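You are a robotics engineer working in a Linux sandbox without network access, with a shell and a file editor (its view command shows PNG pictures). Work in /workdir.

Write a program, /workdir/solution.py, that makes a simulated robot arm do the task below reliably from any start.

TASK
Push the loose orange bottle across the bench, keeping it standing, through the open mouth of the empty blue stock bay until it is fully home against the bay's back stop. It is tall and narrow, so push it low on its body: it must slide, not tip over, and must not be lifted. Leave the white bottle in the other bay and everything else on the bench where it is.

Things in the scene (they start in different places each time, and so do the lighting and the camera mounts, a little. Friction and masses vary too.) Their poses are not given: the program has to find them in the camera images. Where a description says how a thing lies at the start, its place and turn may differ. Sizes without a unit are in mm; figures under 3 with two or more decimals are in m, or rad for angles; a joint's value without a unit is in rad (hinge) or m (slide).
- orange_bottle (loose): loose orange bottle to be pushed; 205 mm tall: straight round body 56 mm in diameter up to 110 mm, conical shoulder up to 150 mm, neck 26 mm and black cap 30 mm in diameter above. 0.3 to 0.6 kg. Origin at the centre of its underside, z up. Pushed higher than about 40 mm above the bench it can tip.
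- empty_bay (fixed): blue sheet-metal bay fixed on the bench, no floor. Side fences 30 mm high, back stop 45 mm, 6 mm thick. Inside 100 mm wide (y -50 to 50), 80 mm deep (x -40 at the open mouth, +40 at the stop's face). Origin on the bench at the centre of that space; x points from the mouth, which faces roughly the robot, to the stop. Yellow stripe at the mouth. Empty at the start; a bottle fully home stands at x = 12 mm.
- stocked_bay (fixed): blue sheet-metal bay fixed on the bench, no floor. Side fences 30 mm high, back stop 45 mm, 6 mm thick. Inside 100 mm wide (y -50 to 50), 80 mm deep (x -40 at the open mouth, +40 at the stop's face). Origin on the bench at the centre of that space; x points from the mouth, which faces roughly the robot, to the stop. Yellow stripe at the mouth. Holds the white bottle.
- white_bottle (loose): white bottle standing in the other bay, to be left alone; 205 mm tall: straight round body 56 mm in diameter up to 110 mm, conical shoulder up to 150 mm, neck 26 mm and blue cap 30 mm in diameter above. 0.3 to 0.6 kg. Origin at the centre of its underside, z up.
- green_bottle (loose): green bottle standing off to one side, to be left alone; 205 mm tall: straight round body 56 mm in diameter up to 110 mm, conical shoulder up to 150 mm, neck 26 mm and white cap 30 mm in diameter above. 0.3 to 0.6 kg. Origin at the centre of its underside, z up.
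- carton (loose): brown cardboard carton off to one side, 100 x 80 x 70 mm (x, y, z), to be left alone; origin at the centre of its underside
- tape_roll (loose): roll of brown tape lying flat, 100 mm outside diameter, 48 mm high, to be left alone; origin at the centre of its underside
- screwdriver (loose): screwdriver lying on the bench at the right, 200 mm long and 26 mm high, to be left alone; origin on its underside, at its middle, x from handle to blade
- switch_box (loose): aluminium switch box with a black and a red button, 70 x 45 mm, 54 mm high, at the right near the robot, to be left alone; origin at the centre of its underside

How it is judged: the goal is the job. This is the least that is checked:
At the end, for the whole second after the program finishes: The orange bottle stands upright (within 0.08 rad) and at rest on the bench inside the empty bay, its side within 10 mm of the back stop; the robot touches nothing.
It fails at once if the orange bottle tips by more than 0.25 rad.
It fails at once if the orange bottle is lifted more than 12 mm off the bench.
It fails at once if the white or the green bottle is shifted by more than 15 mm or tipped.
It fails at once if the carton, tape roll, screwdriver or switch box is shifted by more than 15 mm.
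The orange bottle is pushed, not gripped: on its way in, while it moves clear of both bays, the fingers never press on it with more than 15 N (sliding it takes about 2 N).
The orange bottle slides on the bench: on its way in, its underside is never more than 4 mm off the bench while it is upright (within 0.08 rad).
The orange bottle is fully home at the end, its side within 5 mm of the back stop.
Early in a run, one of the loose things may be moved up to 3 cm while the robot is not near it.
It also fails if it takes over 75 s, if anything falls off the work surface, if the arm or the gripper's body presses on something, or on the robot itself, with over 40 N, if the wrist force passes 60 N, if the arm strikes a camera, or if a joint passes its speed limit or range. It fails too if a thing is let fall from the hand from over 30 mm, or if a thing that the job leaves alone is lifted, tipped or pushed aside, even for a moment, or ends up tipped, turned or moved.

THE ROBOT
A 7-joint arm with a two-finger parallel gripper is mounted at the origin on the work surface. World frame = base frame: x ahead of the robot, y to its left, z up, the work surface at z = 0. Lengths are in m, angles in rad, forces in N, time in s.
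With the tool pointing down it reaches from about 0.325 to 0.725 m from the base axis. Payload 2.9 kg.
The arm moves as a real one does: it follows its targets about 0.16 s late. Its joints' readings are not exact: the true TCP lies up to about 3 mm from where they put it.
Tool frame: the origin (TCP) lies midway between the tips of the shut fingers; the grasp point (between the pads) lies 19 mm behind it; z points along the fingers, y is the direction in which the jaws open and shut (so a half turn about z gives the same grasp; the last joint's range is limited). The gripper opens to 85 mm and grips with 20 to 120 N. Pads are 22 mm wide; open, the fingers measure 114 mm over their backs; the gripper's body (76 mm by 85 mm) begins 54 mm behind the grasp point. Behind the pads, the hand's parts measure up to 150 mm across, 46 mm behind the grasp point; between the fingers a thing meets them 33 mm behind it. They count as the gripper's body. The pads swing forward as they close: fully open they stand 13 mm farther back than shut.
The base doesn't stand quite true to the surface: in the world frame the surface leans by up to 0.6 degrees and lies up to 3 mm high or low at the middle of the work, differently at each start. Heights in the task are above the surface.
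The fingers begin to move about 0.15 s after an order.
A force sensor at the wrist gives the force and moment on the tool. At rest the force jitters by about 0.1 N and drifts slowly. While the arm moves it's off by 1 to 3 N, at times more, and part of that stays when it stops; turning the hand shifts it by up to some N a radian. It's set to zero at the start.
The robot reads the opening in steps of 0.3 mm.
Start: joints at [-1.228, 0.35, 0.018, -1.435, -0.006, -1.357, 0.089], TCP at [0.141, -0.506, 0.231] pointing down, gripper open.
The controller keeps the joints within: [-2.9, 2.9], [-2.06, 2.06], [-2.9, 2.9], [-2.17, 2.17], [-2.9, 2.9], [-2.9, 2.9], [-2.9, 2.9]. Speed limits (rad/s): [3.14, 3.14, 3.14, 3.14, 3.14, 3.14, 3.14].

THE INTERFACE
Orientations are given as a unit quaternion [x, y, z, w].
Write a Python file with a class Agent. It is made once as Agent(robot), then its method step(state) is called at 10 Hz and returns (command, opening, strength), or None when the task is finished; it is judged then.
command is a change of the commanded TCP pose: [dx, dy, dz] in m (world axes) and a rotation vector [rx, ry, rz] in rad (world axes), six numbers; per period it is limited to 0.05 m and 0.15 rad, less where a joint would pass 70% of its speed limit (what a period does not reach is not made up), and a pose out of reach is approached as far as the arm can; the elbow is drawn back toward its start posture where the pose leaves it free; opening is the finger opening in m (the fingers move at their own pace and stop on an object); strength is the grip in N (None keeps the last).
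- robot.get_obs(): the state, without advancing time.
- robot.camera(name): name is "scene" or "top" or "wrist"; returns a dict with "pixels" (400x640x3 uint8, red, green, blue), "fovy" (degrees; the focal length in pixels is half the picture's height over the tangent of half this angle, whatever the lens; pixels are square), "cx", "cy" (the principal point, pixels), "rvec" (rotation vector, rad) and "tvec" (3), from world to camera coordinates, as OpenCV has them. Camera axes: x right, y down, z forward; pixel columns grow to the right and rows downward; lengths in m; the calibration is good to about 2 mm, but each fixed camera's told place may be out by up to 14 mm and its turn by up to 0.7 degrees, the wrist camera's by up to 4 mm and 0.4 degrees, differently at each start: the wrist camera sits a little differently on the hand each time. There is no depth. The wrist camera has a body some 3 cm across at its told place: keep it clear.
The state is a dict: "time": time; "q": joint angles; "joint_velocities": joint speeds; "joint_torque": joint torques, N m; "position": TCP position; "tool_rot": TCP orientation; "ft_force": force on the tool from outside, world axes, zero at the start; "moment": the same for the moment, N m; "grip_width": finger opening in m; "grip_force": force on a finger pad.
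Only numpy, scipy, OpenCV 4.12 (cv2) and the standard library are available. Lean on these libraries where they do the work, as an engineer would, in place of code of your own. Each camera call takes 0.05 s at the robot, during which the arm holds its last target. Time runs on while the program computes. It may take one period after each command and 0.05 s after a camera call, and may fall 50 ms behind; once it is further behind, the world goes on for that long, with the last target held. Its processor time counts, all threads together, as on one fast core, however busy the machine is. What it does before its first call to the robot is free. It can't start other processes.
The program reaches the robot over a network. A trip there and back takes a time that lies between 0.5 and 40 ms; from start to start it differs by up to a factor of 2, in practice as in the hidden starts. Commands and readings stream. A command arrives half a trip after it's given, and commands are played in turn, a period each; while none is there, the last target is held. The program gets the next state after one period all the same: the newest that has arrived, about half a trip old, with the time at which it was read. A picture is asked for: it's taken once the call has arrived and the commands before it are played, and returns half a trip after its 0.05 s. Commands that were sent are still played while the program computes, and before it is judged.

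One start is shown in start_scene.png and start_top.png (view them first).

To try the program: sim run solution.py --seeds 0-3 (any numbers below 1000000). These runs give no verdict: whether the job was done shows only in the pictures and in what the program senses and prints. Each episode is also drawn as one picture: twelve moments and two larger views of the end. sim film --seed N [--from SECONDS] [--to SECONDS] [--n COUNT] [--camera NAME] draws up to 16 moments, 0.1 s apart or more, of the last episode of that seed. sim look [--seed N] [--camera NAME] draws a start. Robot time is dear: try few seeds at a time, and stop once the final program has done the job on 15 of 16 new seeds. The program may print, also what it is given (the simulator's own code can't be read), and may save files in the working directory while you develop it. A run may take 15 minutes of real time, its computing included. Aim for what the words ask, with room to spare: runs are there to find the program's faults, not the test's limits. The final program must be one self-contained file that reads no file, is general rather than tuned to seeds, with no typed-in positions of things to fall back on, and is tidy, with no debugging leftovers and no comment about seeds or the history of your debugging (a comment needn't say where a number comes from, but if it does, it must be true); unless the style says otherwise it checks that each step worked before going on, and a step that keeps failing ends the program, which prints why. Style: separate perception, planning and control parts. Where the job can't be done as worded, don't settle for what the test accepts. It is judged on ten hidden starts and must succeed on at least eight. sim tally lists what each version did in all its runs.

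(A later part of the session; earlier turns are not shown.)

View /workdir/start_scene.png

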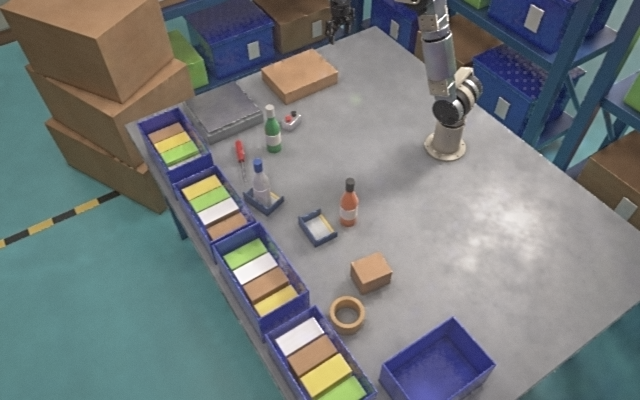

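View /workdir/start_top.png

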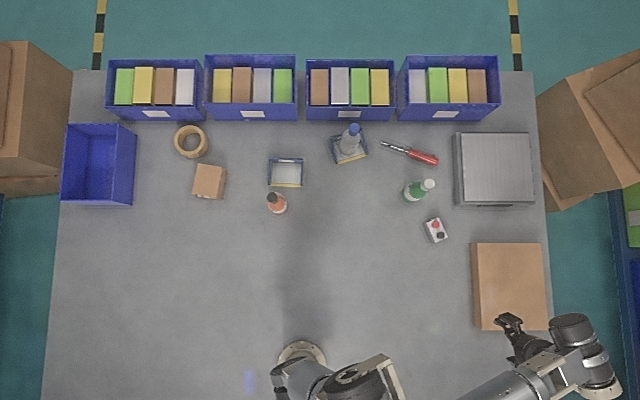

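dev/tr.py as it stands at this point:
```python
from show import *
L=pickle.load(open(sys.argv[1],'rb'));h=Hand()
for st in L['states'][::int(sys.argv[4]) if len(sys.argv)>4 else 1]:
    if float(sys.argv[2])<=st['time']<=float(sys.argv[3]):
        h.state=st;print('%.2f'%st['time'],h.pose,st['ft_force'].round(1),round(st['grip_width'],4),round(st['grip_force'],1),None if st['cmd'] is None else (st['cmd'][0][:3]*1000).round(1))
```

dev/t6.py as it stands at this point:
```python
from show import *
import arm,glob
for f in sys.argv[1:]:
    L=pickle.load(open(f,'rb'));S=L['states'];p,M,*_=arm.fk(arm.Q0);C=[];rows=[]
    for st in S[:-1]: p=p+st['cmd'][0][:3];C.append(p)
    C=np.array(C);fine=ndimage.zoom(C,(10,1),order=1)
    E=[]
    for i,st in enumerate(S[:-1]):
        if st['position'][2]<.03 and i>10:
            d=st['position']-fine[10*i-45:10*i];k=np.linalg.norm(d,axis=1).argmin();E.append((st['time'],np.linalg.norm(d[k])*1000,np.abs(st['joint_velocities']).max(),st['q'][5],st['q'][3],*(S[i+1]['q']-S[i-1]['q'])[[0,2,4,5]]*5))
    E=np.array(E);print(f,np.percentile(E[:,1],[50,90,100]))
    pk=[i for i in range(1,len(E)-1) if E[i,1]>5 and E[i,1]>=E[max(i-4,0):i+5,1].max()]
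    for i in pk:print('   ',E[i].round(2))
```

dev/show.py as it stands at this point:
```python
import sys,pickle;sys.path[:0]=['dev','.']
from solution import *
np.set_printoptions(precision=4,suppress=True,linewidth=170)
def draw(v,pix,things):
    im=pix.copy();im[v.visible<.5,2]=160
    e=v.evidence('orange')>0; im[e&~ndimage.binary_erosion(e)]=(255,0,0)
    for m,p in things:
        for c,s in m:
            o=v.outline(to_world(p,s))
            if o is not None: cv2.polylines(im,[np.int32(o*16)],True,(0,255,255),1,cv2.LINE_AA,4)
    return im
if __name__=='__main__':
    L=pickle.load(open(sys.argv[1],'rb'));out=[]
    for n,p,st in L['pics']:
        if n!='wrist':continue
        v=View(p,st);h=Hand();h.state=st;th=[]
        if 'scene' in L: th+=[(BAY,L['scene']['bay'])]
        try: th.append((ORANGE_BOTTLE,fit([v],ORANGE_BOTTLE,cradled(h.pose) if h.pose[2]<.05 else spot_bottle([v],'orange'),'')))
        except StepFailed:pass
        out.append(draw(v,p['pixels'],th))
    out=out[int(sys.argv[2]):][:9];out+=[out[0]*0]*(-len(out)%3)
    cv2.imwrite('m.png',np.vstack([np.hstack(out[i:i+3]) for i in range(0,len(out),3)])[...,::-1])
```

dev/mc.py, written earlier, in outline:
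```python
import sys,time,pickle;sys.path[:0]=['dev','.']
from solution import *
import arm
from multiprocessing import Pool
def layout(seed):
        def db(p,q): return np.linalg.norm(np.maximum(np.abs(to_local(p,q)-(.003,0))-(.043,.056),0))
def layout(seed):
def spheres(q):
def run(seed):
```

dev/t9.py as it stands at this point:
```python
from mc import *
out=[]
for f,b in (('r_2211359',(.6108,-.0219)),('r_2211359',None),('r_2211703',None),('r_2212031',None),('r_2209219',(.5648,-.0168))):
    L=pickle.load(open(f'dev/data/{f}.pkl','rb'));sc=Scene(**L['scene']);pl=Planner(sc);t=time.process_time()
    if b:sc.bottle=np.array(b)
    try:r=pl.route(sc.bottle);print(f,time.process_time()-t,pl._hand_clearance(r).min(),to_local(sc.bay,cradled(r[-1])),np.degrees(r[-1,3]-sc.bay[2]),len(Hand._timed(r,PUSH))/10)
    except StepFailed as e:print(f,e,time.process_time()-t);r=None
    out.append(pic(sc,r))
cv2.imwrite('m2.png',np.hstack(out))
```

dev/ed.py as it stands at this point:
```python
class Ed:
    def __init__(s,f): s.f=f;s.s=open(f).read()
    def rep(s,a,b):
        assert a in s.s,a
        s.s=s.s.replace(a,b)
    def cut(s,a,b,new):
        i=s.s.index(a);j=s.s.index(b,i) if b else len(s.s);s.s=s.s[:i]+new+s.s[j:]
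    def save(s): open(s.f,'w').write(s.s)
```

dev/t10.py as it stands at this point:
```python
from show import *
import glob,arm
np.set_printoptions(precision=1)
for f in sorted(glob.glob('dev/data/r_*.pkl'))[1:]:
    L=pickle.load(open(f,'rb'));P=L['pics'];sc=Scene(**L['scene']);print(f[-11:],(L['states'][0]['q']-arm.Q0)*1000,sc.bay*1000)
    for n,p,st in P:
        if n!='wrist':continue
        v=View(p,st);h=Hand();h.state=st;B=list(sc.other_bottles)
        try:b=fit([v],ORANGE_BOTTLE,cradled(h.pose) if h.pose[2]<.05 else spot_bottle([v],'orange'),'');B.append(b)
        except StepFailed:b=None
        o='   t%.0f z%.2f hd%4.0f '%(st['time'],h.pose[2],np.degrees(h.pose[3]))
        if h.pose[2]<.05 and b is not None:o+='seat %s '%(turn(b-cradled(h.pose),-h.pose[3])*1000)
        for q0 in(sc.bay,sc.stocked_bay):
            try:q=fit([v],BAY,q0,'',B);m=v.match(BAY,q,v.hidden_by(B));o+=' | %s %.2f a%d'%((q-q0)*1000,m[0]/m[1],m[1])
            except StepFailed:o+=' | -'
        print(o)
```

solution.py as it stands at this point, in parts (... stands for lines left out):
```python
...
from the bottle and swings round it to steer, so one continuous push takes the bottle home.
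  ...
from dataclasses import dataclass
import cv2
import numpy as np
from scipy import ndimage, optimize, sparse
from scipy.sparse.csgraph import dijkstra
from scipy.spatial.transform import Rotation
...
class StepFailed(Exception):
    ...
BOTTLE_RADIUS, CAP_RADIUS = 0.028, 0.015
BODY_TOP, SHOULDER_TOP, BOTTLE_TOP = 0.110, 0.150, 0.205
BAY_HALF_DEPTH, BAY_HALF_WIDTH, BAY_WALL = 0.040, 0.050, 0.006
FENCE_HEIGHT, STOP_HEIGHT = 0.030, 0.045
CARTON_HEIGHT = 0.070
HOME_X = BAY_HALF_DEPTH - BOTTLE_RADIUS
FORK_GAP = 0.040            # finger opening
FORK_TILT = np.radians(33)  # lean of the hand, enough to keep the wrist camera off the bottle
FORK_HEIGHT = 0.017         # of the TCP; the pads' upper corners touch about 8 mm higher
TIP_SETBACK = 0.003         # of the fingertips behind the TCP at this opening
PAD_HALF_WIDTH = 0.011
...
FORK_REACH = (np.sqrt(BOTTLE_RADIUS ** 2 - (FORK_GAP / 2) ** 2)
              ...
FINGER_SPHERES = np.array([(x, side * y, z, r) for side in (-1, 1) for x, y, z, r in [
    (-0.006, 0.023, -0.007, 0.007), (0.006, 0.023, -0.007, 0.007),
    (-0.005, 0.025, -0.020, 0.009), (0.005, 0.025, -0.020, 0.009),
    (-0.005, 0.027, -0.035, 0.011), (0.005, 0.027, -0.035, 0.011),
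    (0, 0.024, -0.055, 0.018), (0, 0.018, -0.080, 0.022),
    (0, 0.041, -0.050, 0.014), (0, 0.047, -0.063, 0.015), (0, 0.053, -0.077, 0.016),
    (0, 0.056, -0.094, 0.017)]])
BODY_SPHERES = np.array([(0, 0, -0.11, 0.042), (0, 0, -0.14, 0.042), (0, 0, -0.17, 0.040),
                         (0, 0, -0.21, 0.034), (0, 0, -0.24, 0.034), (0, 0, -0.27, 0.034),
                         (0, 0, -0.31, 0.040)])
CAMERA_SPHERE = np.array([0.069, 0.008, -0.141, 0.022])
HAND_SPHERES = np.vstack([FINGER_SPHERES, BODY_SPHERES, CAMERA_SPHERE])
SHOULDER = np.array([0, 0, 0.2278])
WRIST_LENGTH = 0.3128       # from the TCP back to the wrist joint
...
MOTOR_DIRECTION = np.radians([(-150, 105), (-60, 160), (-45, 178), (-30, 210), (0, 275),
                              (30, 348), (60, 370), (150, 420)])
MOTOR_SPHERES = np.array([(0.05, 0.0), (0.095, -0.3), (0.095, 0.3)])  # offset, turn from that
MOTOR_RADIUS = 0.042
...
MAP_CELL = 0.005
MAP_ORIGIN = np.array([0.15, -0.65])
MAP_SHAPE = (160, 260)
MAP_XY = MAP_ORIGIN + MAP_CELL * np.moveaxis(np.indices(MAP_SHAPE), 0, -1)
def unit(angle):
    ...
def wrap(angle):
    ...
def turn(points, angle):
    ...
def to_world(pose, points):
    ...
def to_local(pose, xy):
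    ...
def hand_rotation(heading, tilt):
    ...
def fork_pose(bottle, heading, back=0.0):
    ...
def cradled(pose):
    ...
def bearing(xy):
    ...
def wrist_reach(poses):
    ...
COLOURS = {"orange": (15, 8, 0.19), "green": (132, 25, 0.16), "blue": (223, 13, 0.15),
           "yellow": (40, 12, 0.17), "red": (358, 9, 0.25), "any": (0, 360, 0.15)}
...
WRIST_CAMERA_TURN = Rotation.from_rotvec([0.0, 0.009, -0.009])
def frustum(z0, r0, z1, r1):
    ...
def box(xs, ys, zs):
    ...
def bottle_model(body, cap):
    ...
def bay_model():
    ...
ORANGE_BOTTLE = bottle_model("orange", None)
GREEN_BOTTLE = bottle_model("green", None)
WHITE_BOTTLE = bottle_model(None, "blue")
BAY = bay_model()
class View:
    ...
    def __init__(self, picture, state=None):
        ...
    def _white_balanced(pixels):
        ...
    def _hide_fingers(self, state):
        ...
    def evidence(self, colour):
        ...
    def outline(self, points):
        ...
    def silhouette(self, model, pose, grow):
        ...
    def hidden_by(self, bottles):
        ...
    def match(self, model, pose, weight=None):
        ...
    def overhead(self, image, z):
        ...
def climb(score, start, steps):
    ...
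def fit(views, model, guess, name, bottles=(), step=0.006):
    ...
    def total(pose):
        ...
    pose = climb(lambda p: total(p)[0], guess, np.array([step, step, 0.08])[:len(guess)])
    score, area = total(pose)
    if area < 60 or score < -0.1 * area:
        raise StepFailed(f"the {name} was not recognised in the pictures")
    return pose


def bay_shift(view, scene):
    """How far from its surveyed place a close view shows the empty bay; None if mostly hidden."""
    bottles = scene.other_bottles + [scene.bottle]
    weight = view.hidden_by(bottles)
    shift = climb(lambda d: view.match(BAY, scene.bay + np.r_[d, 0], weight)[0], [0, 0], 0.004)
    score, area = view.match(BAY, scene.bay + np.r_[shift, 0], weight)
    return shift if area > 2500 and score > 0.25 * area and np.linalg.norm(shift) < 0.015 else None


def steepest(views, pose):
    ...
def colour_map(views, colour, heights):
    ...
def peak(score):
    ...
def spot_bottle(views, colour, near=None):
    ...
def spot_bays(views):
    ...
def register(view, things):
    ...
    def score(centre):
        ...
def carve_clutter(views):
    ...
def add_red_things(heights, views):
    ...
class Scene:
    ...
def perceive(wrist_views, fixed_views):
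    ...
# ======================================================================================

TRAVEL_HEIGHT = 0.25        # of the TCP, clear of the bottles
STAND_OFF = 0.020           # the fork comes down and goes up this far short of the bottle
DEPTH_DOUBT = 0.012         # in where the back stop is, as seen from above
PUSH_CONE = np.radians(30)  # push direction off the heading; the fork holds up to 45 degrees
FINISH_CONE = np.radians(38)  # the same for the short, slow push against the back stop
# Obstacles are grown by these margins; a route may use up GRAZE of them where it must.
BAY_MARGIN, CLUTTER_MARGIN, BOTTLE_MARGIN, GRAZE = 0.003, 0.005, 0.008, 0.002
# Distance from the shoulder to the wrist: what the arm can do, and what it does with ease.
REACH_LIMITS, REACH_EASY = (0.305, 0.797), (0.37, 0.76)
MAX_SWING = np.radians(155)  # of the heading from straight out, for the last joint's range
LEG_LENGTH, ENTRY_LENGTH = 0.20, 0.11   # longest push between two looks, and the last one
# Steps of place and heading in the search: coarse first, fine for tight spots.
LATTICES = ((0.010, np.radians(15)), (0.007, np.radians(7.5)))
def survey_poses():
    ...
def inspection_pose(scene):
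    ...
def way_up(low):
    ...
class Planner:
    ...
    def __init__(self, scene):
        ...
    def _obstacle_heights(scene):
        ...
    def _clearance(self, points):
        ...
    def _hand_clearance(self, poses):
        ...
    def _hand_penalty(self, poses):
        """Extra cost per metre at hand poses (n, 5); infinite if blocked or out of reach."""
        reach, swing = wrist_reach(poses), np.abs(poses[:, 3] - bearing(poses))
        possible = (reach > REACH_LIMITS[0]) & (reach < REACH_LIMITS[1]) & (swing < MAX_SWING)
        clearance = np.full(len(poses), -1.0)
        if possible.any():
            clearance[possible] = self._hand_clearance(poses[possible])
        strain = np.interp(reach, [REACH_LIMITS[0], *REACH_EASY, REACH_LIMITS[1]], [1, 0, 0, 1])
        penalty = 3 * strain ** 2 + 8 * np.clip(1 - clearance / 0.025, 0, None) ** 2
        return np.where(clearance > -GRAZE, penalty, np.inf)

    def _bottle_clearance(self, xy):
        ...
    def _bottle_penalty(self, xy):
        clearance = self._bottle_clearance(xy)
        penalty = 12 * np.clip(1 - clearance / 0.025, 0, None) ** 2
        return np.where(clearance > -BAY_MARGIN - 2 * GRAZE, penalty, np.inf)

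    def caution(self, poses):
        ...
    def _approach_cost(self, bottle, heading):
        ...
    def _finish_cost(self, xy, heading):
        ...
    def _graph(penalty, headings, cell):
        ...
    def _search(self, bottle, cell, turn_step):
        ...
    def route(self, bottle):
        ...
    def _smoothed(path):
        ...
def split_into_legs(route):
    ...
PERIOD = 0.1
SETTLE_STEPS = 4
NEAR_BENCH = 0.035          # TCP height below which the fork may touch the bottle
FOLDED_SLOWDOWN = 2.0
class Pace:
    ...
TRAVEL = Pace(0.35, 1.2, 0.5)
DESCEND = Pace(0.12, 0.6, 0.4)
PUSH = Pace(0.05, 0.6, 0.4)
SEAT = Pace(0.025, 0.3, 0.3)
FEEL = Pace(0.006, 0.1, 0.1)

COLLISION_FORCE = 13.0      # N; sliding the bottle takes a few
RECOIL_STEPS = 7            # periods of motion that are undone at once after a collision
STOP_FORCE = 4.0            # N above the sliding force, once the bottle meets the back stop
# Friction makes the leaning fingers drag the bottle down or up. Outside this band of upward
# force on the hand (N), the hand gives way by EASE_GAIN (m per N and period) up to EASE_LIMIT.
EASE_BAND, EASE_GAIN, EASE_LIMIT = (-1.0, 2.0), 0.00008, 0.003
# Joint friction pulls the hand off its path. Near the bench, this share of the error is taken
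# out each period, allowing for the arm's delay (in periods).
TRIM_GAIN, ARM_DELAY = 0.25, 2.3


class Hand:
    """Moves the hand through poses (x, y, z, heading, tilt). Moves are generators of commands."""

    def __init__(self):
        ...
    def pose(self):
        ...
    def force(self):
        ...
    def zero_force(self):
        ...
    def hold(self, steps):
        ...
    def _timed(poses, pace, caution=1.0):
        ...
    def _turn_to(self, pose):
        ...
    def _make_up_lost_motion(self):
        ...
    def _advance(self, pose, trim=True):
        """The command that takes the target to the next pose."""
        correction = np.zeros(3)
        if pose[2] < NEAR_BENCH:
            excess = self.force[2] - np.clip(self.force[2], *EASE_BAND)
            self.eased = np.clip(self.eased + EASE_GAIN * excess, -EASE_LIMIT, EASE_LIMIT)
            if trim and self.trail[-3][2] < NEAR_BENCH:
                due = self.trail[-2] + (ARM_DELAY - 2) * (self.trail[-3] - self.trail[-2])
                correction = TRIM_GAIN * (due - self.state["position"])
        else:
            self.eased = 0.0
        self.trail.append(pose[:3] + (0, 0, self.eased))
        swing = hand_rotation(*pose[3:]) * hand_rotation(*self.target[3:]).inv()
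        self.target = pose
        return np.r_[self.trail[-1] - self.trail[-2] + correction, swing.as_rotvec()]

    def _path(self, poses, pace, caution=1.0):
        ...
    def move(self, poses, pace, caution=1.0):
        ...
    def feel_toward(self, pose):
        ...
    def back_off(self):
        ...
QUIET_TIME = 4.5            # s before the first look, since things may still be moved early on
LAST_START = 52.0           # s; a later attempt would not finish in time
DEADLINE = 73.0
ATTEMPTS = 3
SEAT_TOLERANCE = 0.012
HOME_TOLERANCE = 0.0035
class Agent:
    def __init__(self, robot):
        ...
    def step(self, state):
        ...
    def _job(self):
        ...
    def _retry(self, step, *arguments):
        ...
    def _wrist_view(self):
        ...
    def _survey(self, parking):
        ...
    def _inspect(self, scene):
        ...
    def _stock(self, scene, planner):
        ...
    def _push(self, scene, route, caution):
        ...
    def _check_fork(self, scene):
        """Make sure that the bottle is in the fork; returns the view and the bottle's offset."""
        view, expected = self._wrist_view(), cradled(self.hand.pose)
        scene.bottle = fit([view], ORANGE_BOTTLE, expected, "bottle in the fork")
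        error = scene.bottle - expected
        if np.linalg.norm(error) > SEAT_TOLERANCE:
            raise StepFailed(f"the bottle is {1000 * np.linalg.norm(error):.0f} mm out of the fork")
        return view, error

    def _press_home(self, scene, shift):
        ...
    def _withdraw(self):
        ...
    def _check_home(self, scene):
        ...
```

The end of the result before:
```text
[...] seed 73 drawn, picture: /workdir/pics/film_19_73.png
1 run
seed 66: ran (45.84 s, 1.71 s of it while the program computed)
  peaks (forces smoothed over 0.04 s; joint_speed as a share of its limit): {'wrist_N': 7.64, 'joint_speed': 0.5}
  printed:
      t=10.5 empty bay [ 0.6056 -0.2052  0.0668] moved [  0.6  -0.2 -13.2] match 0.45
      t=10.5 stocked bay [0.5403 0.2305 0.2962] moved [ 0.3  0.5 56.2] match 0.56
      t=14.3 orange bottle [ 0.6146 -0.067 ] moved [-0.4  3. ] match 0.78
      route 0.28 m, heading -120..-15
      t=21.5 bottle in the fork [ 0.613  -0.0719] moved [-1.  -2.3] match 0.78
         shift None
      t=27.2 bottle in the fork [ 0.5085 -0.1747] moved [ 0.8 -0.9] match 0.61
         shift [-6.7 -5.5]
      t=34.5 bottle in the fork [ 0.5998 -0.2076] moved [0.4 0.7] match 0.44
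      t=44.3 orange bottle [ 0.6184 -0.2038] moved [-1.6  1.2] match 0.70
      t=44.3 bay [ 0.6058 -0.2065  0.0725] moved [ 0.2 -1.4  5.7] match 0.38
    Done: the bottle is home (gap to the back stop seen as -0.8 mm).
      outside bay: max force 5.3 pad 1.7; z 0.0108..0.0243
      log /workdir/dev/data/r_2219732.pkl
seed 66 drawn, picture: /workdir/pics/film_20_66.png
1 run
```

```bash
cd /workdir; python3 dev/tr.py dev/data/r_2219732.pkl 27 37 2;python3 dev/t6.py dev/data/r_2219732.pkl; python3 dev/show.py dev/data/r_2219732.pkl 4; cat > dev/t9.py <<'E'
from mc import *
import solution
L=pickle.load(open('dev/data/r_2218937.pkl','rb'));sc=Scene(**L['scene']);pl=Planner(sc)
for g in (.002,.003,.004,.005,.006):
    solution.GRAZE=g
    try:r=pl.route(sc.bottle);print(g,pl._hand_clearance(r).min(),pl._bottle_clearance(cradled(r)).min())
    except StepFailed as e:print(g,e)
E
python3 dev/t9.py
```

View /workdir/m.png

```text
27.16 [ 0.4959 -0.1494  0.0186 -1.1194  0.5768] [-0.2  0.3  0.1] 0.0401 0.1 [ 0.1 -0.4 -0.3]
27.45 [ 0.4946 -0.1496  0.0161 -1.1157  0.575 ] [-0.   0.1  0.2] 0.0401 0.0 [ 0.4 -2.4  0.4]
27.65 [ 0.499  -0.1509  0.0174 -1.091   0.5759] [-0.8  0.9 -0.5] 0.0401 0.4 [-0.6 -3.1  0. ]
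27.85 [ 0.4995 -0.1558  0.0178 -1.0294  0.5764] [-0.7  1.3 -0.7] 0.0401 0.5 [-0.7 -3.  -0.1]
28.05 [ 0.4988 -0.1616  0.0179 -0.9564  0.5767] [-0.4  1.3  0.6] 0.0401 0.7 [-0.4 -2.6 -0.1]
28.25 [ 0.4981 -0.1667  0.0178 -0.8862  0.5766] [-0.   1.5  2. ] 0.0401 0.9 [-0.2 -2.2 -0.1]
28.45 [ 0.4975 -0.1713  0.0176 -0.8122  0.5759] [-0.6  1.8  2.3] 0.0401 1.0 [ 0.  -1.9  0. ]
28.65 [ 0.4969 -0.1766  0.0176 -0.7461  0.5779] [-0.4  1.5  2.1] 0.0401 0.9 [ 0.1 -1.3  0. ]
28.85 [ 0.4961 -0.1816  0.0168 -0.6846  0.5775] [-0.7  1.7  2.1] 0.0401 0.9 [ 0.3 -0.7  0.2]
29.05 [ 0.4951 -0.1846  0.0164 -0.6251  0.575 ] [-0.6  1.7  1.5] 0.0401 0.8 [ 0.5 -0.5  0.3]
29.25 [ 0.4946 -0.1865  0.0161 -0.582   0.5732] [-0.9  1.   1.4] 0.0401 0.8 [ 0.7 -0.7  0.4]
29.45 [ 0.4954 -0.1881  0.0163 -0.5315  0.5724] [-1.8  0.2 -0.3] 0.0401 0.7 [ 0.8 -1.   0.3]
29.65 [ 0.4972 -0.1897  0.0167 -0.4736  0.5728] [-1.6 -0.2 -0.7] 0.0401 0.5 [ 0.9 -1.3  0.2]
29.85 [ 0.4982 -0.1916  0.0167 -0.4174  0.5712] [-1.2  0.8 -0.8] 0.0401 0.5 [ 1.5 -1.6  0.2]
30.05 [ 0.5    -0.1943  0.0168 -0.3655  0.57  ] [-1.6  0.3 -1.4] 0.0401 0.6 [ 2.3 -1.7  0.2]
30.25 [ 0.5029 -0.1974  0.0168 -0.3206  0.5691] [-0.9 -0.  -0.7] 0.0401 0.6 [ 3.  -1.5  0.2]
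30.45 [ 0.5051 -0.1998  0.0158 -0.2902  0.5656] [-3.2  1.7  3.2] 0.0401 1.4 [ 4.2 -1.1  0.6]
30.65 [ 0.5129 -0.2026  0.0183 -0.2766  0.5686] [-1.9  0.3 -1.9] 0.0401 0.7 [ 3.6 -0.4 -0.2]
30.85 [ 0.5242 -0.2052  0.0243 -0.2694  0.5796] [-0.7 -0.3 -1.1] 0.0401 0.6 [ 1.6  0.2 -1.6]
31.05 [ 0.5307 -0.2059  0.023  -0.2698  0.581 ] [-2.1  0.1  3.7] 0.0401 1.4 [ 0.8  0.4 -1.2]
31.25 [ 0.532  -0.2059  0.0183 -0.2714  0.576 ] [-2.7  0.2  3.6] 0.0401 1.6 [ 1.2  0.3 -0. ]
31.45 [ 0.5338 -0.2047  0.0161 -0.2696  0.5744] [-2.5 -1.1  2.8] 0.0401 1.1 [1.5 0.  0.6]
31.65 [ 0.5374 -0.2028  0.0164 -0.2667  0.5766] [-2.  -1.   0.4] 0.0401 0.8 [ 1.3 -0.4  0.5]
31.85 [ 0.5398 -0.2021  0.0168 -0.2654  0.5746] [-1.5 -0.1 -1.1] 0.0401 0.7 [ 1.4 -0.6  0.4]
32.05 [ 0.5427 -0.2027  0.0178 -0.2645  0.5748] [-1.1  0.  -1.5] 0.0401 0.7 [ 1.4 -0.5  0.1]
32.25 [ 0.5459 -0.2033  0.0186 -0.2634  0.5754] [-1.3  0.  -1.4] 0.0401 0.7 [ 1.3 -0.3 -0.1]
32.45 [ 0.5487 -0.2039  0.0187 -0.2628  0.5755] [-1.4  0.3 -1.7] 0.0401 0.7 [ 1.3 -0.2 -0.2]
32.65 [ 0.5514 -0.2044  0.0186 -0.2629  0.5759] [-1.2  0.4 -0.7] 0.0401 0.8 [ 1.3  0.  -0.1]
32.85 [ 0.5536 -0.206   0.0184 -0.2571  0.5763] [-1.8  0.4  0.4] 0.0401 0.9 [ 1.5  0.4 -0.1]
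33.05 [ 0.5561 -0.2066  0.0183 -0.2643  0.5765] [-2.   0.2  1.1] 0.0401 1.0 [ 1.6  0.6 -0.1]
33.25 [ 0.5588 -0.2065  0.0182 -0.2731  0.5767] [-2.3 -0.2  2.3] 0.0401 1.1 [1.6 0.6 0. ]
33.45 [ 0.5613 -0.2067  0.018  -0.2727  0.5764] [-2.5  0.1  2.9] 0.0401 1.2 [1.7 0.7 0.1]
33.65 [ 0.5643 -0.206   0.018  -0.2741  0.5764] [-2.4 -1.3  2.4] 0.0401 1.1 [1.6 0.5 0.1]
33.85 [ 0.5682 -0.2025  0.018  -0.2685  0.5757] [-1.8 -1.   2. ] 0.0401 0.9 [ 1.2 -0.3  0.1]
34.05 [ 0.5713 -0.201   0.018  -0.2661  0.5752] [-2.1 -0.7  1.7] 0.0401 0.9 [ 0.  -0.7  0.1]
34.25 [ 0.573  -0.2011  0.0182 -0.2653  0.575 ] [-1.9 -0.4  1. ] 0.0401 0.8 [-0.3 -0.7  0.1]
34.45 [ 0.5731 -0.2012  0.0182 -0.2618  0.5744] [-1.8  0.1  0.4] 0.0401 0.7 [-0.3 -0.7  0.1]
34.74 [ 0.5731 -0.2022  0.0179 -0.2524  0.5745] [-0.8  1.7  1.5] 0.0401 0.8 [ 0.3 -0.4  0.1]
34.94 [ 0.5726 -0.2048  0.018  -0.2568  0.5742] [-0.5  1.3  0.5] 0.0401 0.7 [0.7 0.3 0.1]
35.14 [ 0.5728 -0.2058  0.0183 -0.263   0.5738] [-1.1  0.9 -1.2] 0.0401 0.5 [0.9 0.6 0. ]
35.34 [ 0.5751 -0.2056  0.02   -0.2663  0.577 ] [-0.8  0.9 -1.2] 0.0401 0.4 [ 0.7  0.5 -0.4]
35.54 [ 0.5765 -0.2053  0.0201 -0.2708  0.5777] [-1.7 -0.   0.8] 0.0401 0.7 [ 0.6  0.5 -0.4]
35.74 [ 0.5776 -0.2053  0.0191 -0.2734  0.5772] [-2.9  0.   3.3] 0.0401 1.4 [ 0.6  0.5 -0.1]
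35.94 [ 0.5781 -0.2054  0.018  -0.2736  0.5762] [-2.5 -0.1  3.4] 0.0401 1.6 [0.8 0.5 0.3]
36.14 [ 0.58   -0.2035  0.0179 -0.2753  0.577 ] [-1.9 -1.2  1.7] 0.0401 1.0 [0.6 0.1 0.2]
36.34 [ 0.5817 -0.2008  0.018  -0.2694  0.5758] [-1.4 -0.9  1.4] 0.0401 0.9 [ 0.5 -0.6  0.2]
36.54 [ 0.5828 -0.2002  0.0182 -0.267   0.5747] [-2.1 -0.6  0.7] 0.0401 0.8 [ 0.5 -0.7  0.2]
36.74 [ 0.584  -0.2002  0.0185 -0.2649  0.5743] [-1.5 -0.1 -0.7] 0.0401 0.5 [ 0.5 -0.7  0.1]
36.94 [ 0.5851 -0.2014  0.0191 -0.2639  0.5746] [-1.9  0.3 -0.7] 0.0401 0.5 [ 0.5 -0.3 -0. ]
dev/data/r_2219732.pkl [1.4424 3.4263 5.958 ]
    [30.45  5.09  0.29  0.02 -2.16 -0.29  0.26 -0.05 -0.06]
    [39.04  5.96  0.01 -0.11 -1.89 -0.    0.   -0.    0.02]
0.002 there is no free way to push the bottle into the bay
0.003 -0.003961109089917289 0.0035652503375876964
0.004 -0.003961109089917289 0.0035652503375876964
0.005 -0.009148986581563509 0.006431882727204439
0.006 -0.006468624735390796 0.006293484206953085
```

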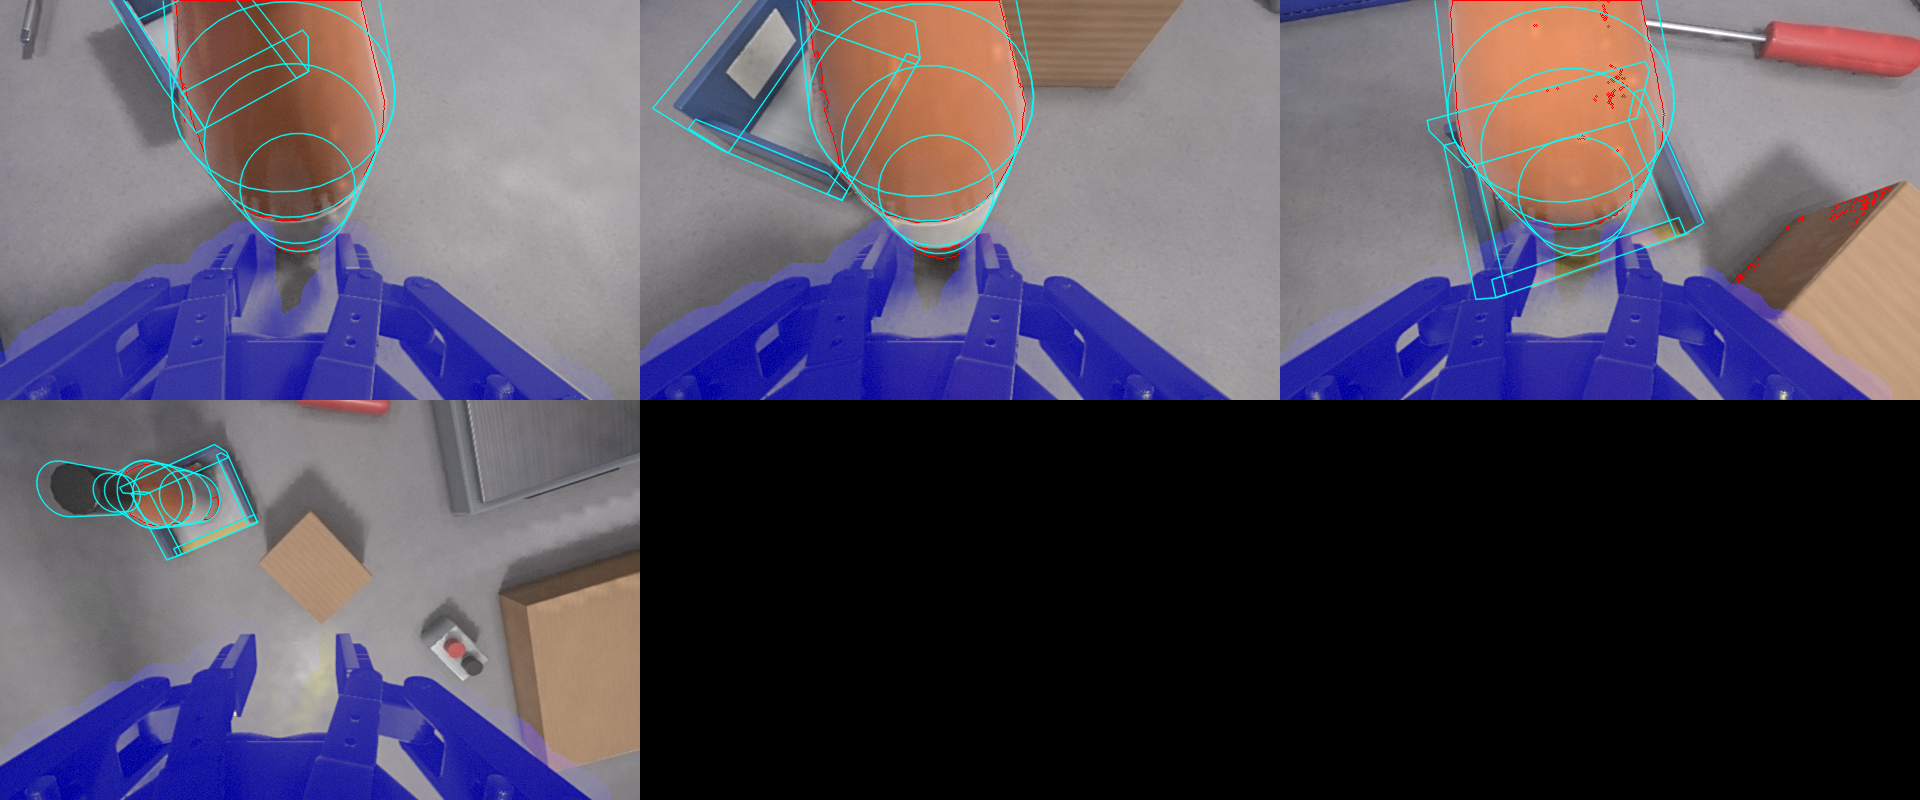

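```bash
cd /workdir; python3 - <<'E'
import sys;sys.path.insert(0,'dev')
from ed import Ed
e=Ed('solution.py')
e.rep("TRIM_GAIN, ARM_DELAY = 0.25, 2.3","TRIM_GAIN, TRIM_DEADBAND, ARM_DELAY = 0.15, 0.0015, 2.3")
e.rep("Near the bench, this share of the error is taken\n# out each period, allowing","Near the bench, this share of the error beyond the\n# deadband is taken out each period, allowing")
e.rep('''                correction = TRIM_GAIN * (due - self.state["position"])''','''                error = due - self.state["position"]
                correction = TRIM_GAIN * (error - np.clip(error, -TRIM_DEADBAND, TRIM_DEADBAND))''')
e.rep("def bay_shift",'''def level(view, bottle):
    """Correct a close view's height above the bench from the look of the orange bottle."""
    told = view.place

    def score(guess):
        view.translation = -view.rotation @ (told + (0, 0, guess[2]))
        return view.match(ORANGE_BOTTLE, guess[:2])[0]

    score(climb(score, np.r_[bottle, 0], 0.004))


def bay_shift''')
e.rep('''        scene.bottle = fit([view], ORANGE_BOTTLE, expected,''','''        level(view, expected)
        scene.bottle = fit([view], ORANGE_BOTTLE, expected,''')
e.rep("""# Obstacles are grown by these margins; a route may use up GRAZE of them where it must.
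BAY_MARGIN, CLUTTER_MARGIN, BOTTLE_MARGIN, GRAZE = 0.003, 0.005, 0.008, 0.002""","""# Obstacles are grown by these margins; a route may use up GRAZE of them where it must.
BAY_MARGIN, CLUTTER_MARGIN, BOTTLE_MARGIN, GRAZE = 0.003, 0.005, 0.008, 0.0035""")
e.rep("        penalty = 3 * strain ** 2 + 8 * np.clip(1 - clearance / 0.025, 0, None) ** 2\n","        penalty = (3 * strain ** 2 + 8 * np.clip(1 - clearance / 0.025, 0, None) ** 2\n                   + 30 * np.clip(1 - clearance / 0.005, 0, None) ** 2)\n")
e.rep("clearance > -BAY_MARGIN - 2 * GRAZE","clearance > -2 * GRAZE")
e.save()
E
cat > dev/t10.py <<'E'
from show import *
import glob,time
np.set_printoptions(precision=1)
for f in sorted(glob.glob('dev/data/r_*.pkl'))[1:]:
    L=pickle.load(open(f,'rb'));P=L['pics'];F=[View(p[1]) for p in P[:2]];W=[View(p[1],p[2]) for p in P[2:5]]
    if not any(n=='wrist' and st['position'][2]<.05 for n,p,st in P):continue
    sc=perceive(W,F);print(f[-11:])
    for n,p,st in P:
        if n!='wrist' or st['position'][2]>.05:continue
        h=Hand();h.state=st;ex=cradled(h.pose);o='  t%.0f hd%4.0f'%(st['time'],np.degrees(h.pose[3]))
        for lv in (0,1):
            v=View(p,st);t=time.process_time()
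            if lv:level(v,ex)
            b=sc.bottle=fit([v],ORANGE_BOTTLE,ex,'');s=bay_shift(v,sc);m=v.match(ORANGE_BOTTLE,b)
            o+=' || dz %.1f m%.2f seat %s shift %s'%(((-v.rotation.T@v.translation)-v.place)[2]*1000,m[0]/m[1],turn(b-ex,-h.pose[3])*1000,None if s is None else (s-b+ex)*1000)
        print(o,'%.2fs'%(time.process_time()-t))
E
python3 dev/t10.py
```

```text
2202474.pkl
  t21 hd -60 || dz -0.0 m0.86 seat [ 2.1 -4.6] shift [-0.7  3.2] || dz 3.7 m0.93 seat [ 2.7 -4.4] shift [3.  2.4] 0.12s
  t27 hd   0 || dz -0.0 m0.86 seat [-1.3 -1.9] shift [ 0.6 -1.7] || dz 3.1 m0.91 seat [-1.7 -1.5] shift [ 1.5 -2.8] 0.13s
  t42 hd  -0 || dz 0.0 m0.88 seat [ 0.8 -4.4] shift [-1.6  1.2] || dz 3.4 m0.93 seat [ 0.9 -4. ] shift [-1.8  0. ] 0.12s
  t43 hd  -0 || dz 0.0 m0.87 seat [ 1.4 -6.9] shift [-2.5  3.8] || dz 3.4 m0.93 seat [ 1.7 -6.3] shift [-3.   2.3] 0.16s
  t56 hd  14 || dz 0.0 m0.85 seat [ 0.7 -2.8] shift [-1.5 -0.5] || dz 3.8 m0.89 seat [ 0.1 -2.1] shift [ 0.9 -1.7] 0.15s
  t57 hd  15 || dz -0.0 m0.84 seat [ 0.4 -2.5] shift [-1.2 -0.9] || dz 3.7 m0.88 seat [-0.1 -1.8] shift [ 1.3 -2. ] 0.14s
2208087.pkl
  t21 hd-119 || dz 0.0 m0.80 seat [-2.4 -0.1] shift None || dz 4.1 m0.86 seat [-2.7  0.5] shift None 0.11s
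  t26 hd -93 || dz -0.0 m0.86 seat [-2.6 -0.3] shift None || dz 2.0 m0.89 seat [-2.8 -0.2] shift None 0.14s
  t30 hd -82 || dz -0.0 m0.88 seat [-2.5 -1.4] shift [ 1.4 -1. ] || dz 2.2 m0.91 seat [-2.6 -1.2] shift [ 3.7 -1.9] 0.17s
  t34 hd -16 || dz -0.0 m0.94 seat [-1.5  0.1] shift None || dz 0.1 m0.95 seat [-1.5  0.1] shift None 0.16s
2209219.pkl
  t21 hd-150 || dz -0.0 m0.87 seat [-0.4  4.2] shift [4. 1.] || dz 5.0 m0.95 seat [-0.1  5.4] shift [0.2 6.6] 0.15s
  t32 hd  47 || dz -0.0 m0.90 seat [-2.1  0.3] shift [ 3.6 -5.8] || dz 3.1 m0.95 seat [-2.1  0.4] shift [ 3.8 -2.3] 0.17s
  t39 hd 127 || dz 0.0 m0.85 seat [-2.3  0.2] shift [ 1.7 -2. ] || dz 3.6 m0.90 seat [-2.5  0.4] shift [ 3.4 -0.1] 0.17s
  t47 hd  -1 || dz -0.0 m0.90 seat [-1.4  0.8] shift [ 1.8 -2.2] || dz 2.7 m0.94 seat [-1.4  1.1] shift [ 3.7 -2.8] 0.16s
2210058.pkl
  t22 hd-120 || dz 0.0 m0.86 seat [-0.5 -4. ] shift [-3.   7.2] || dz 5.2 m0.96 seat [ 0.1 -3.8] shift [-0.8  2.8] 0.16s
  t27 hd -66 || dz -0.0 m0.91 seat [-1.5 -2.6] shift [-4.6 -0.1] || dz 2.6 m0.96 seat [-1.3 -2.3] shift [-1.8 -0.2] 0.15s
  t33 hd  15 || dz -0.0 m0.90 seat [-0.4 -2.9] shift [-0.1  0.6] || dz 2.5 m0.95 seat [-0.1 -2.6] shift [1.4 0. ] 0.17s
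2211359.pkl
  t22 hd  60 || dz 0.0 m0.76 seat [ 2.5 -7.7] shift None || dz 6.1 m0.85 seat [ 2.5 -6.9] shift None 0.14s
  t25 hd 104 || dz -0.0 m0.79 seat [-2.1 -2.3] shift [3.9 4.1] || dz 6.1 m0.89 seat [-2.4 -1.8] shift [7.7 7.3] 0.16s
2215182.pkl
  t21 hd  60 || dz -0.0 m0.75 seat [ 0.8 -5.6] shift None || dz 5.8 m0.85 seat [ 1.3 -4.6] shift None 0.16s
  t24 hd 102 || dz 0.0 m0.79 seat [-2.1 -2.5] shift [3.7 3.7] || dz 6.2 m0.89 seat [-2.7 -1.8] shift [7.4 8.4] 0.16s
  t29 hd  49 || dz -0.0 m0.73 seat [-2.9 -2.4] shift [2.7 3. ] || dz 6.2 m0.83 seat [-2.8 -2.6] shift [9.9 2.6] 0.16s
  t33 hd  15 || dz -0.0 m0.76 seat [-2.6 -2.3] shift [2.1 3.5] || dz 3.2 m0.81 seat [-2.5 -1.6] shift [3.3 1.4] 0.17s
2216392.pkl
  t22 hd  60 || dz -0.0 m0.69 seat [-0.6 -2.5] shift [ 0.6 -1. ] || dz 5.2 m0.79 seat [-0.1 -2.3] shift [5.7 0.3] 0.15s
  t26 hd  30 || dz 0.0 m0.71 seat [-1.  -1.1] shift [0.1 0.1] || dz 9.4 m0.89 seat [-0.2 -1.5] shift [9.8 0.2] 0.14s
  t29 hd  30 || dz -0.0 m0.54 seat [-1.4 -1. ] shift [2.  1.5] || dz 7.5 m0.65 seat [-2.  -0.1] shift [5.1 0.5] 0.17s
2219732.pkl
  t21 hd-120 || dz -0.0 m0.78 seat [2.5 0.3] shift None || dz 7.9 m0.93 seat [3.2 0.9] shift None 0.16s
  t27 hd -64 || dz -0.0 m0.61 seat [1.2 0.3] shift [-7.5 -4.6] || dz 7.8 m0.74 seat [2.1 0.7] shift [ 1.2 -4.8] 0.18s
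  t35 hd -15 || dz -0.0 m0.44 seat [0.2 0.8] shift None || dz 7.1 m0.55 seat [0.3 1.2] shift None 0.15s
```

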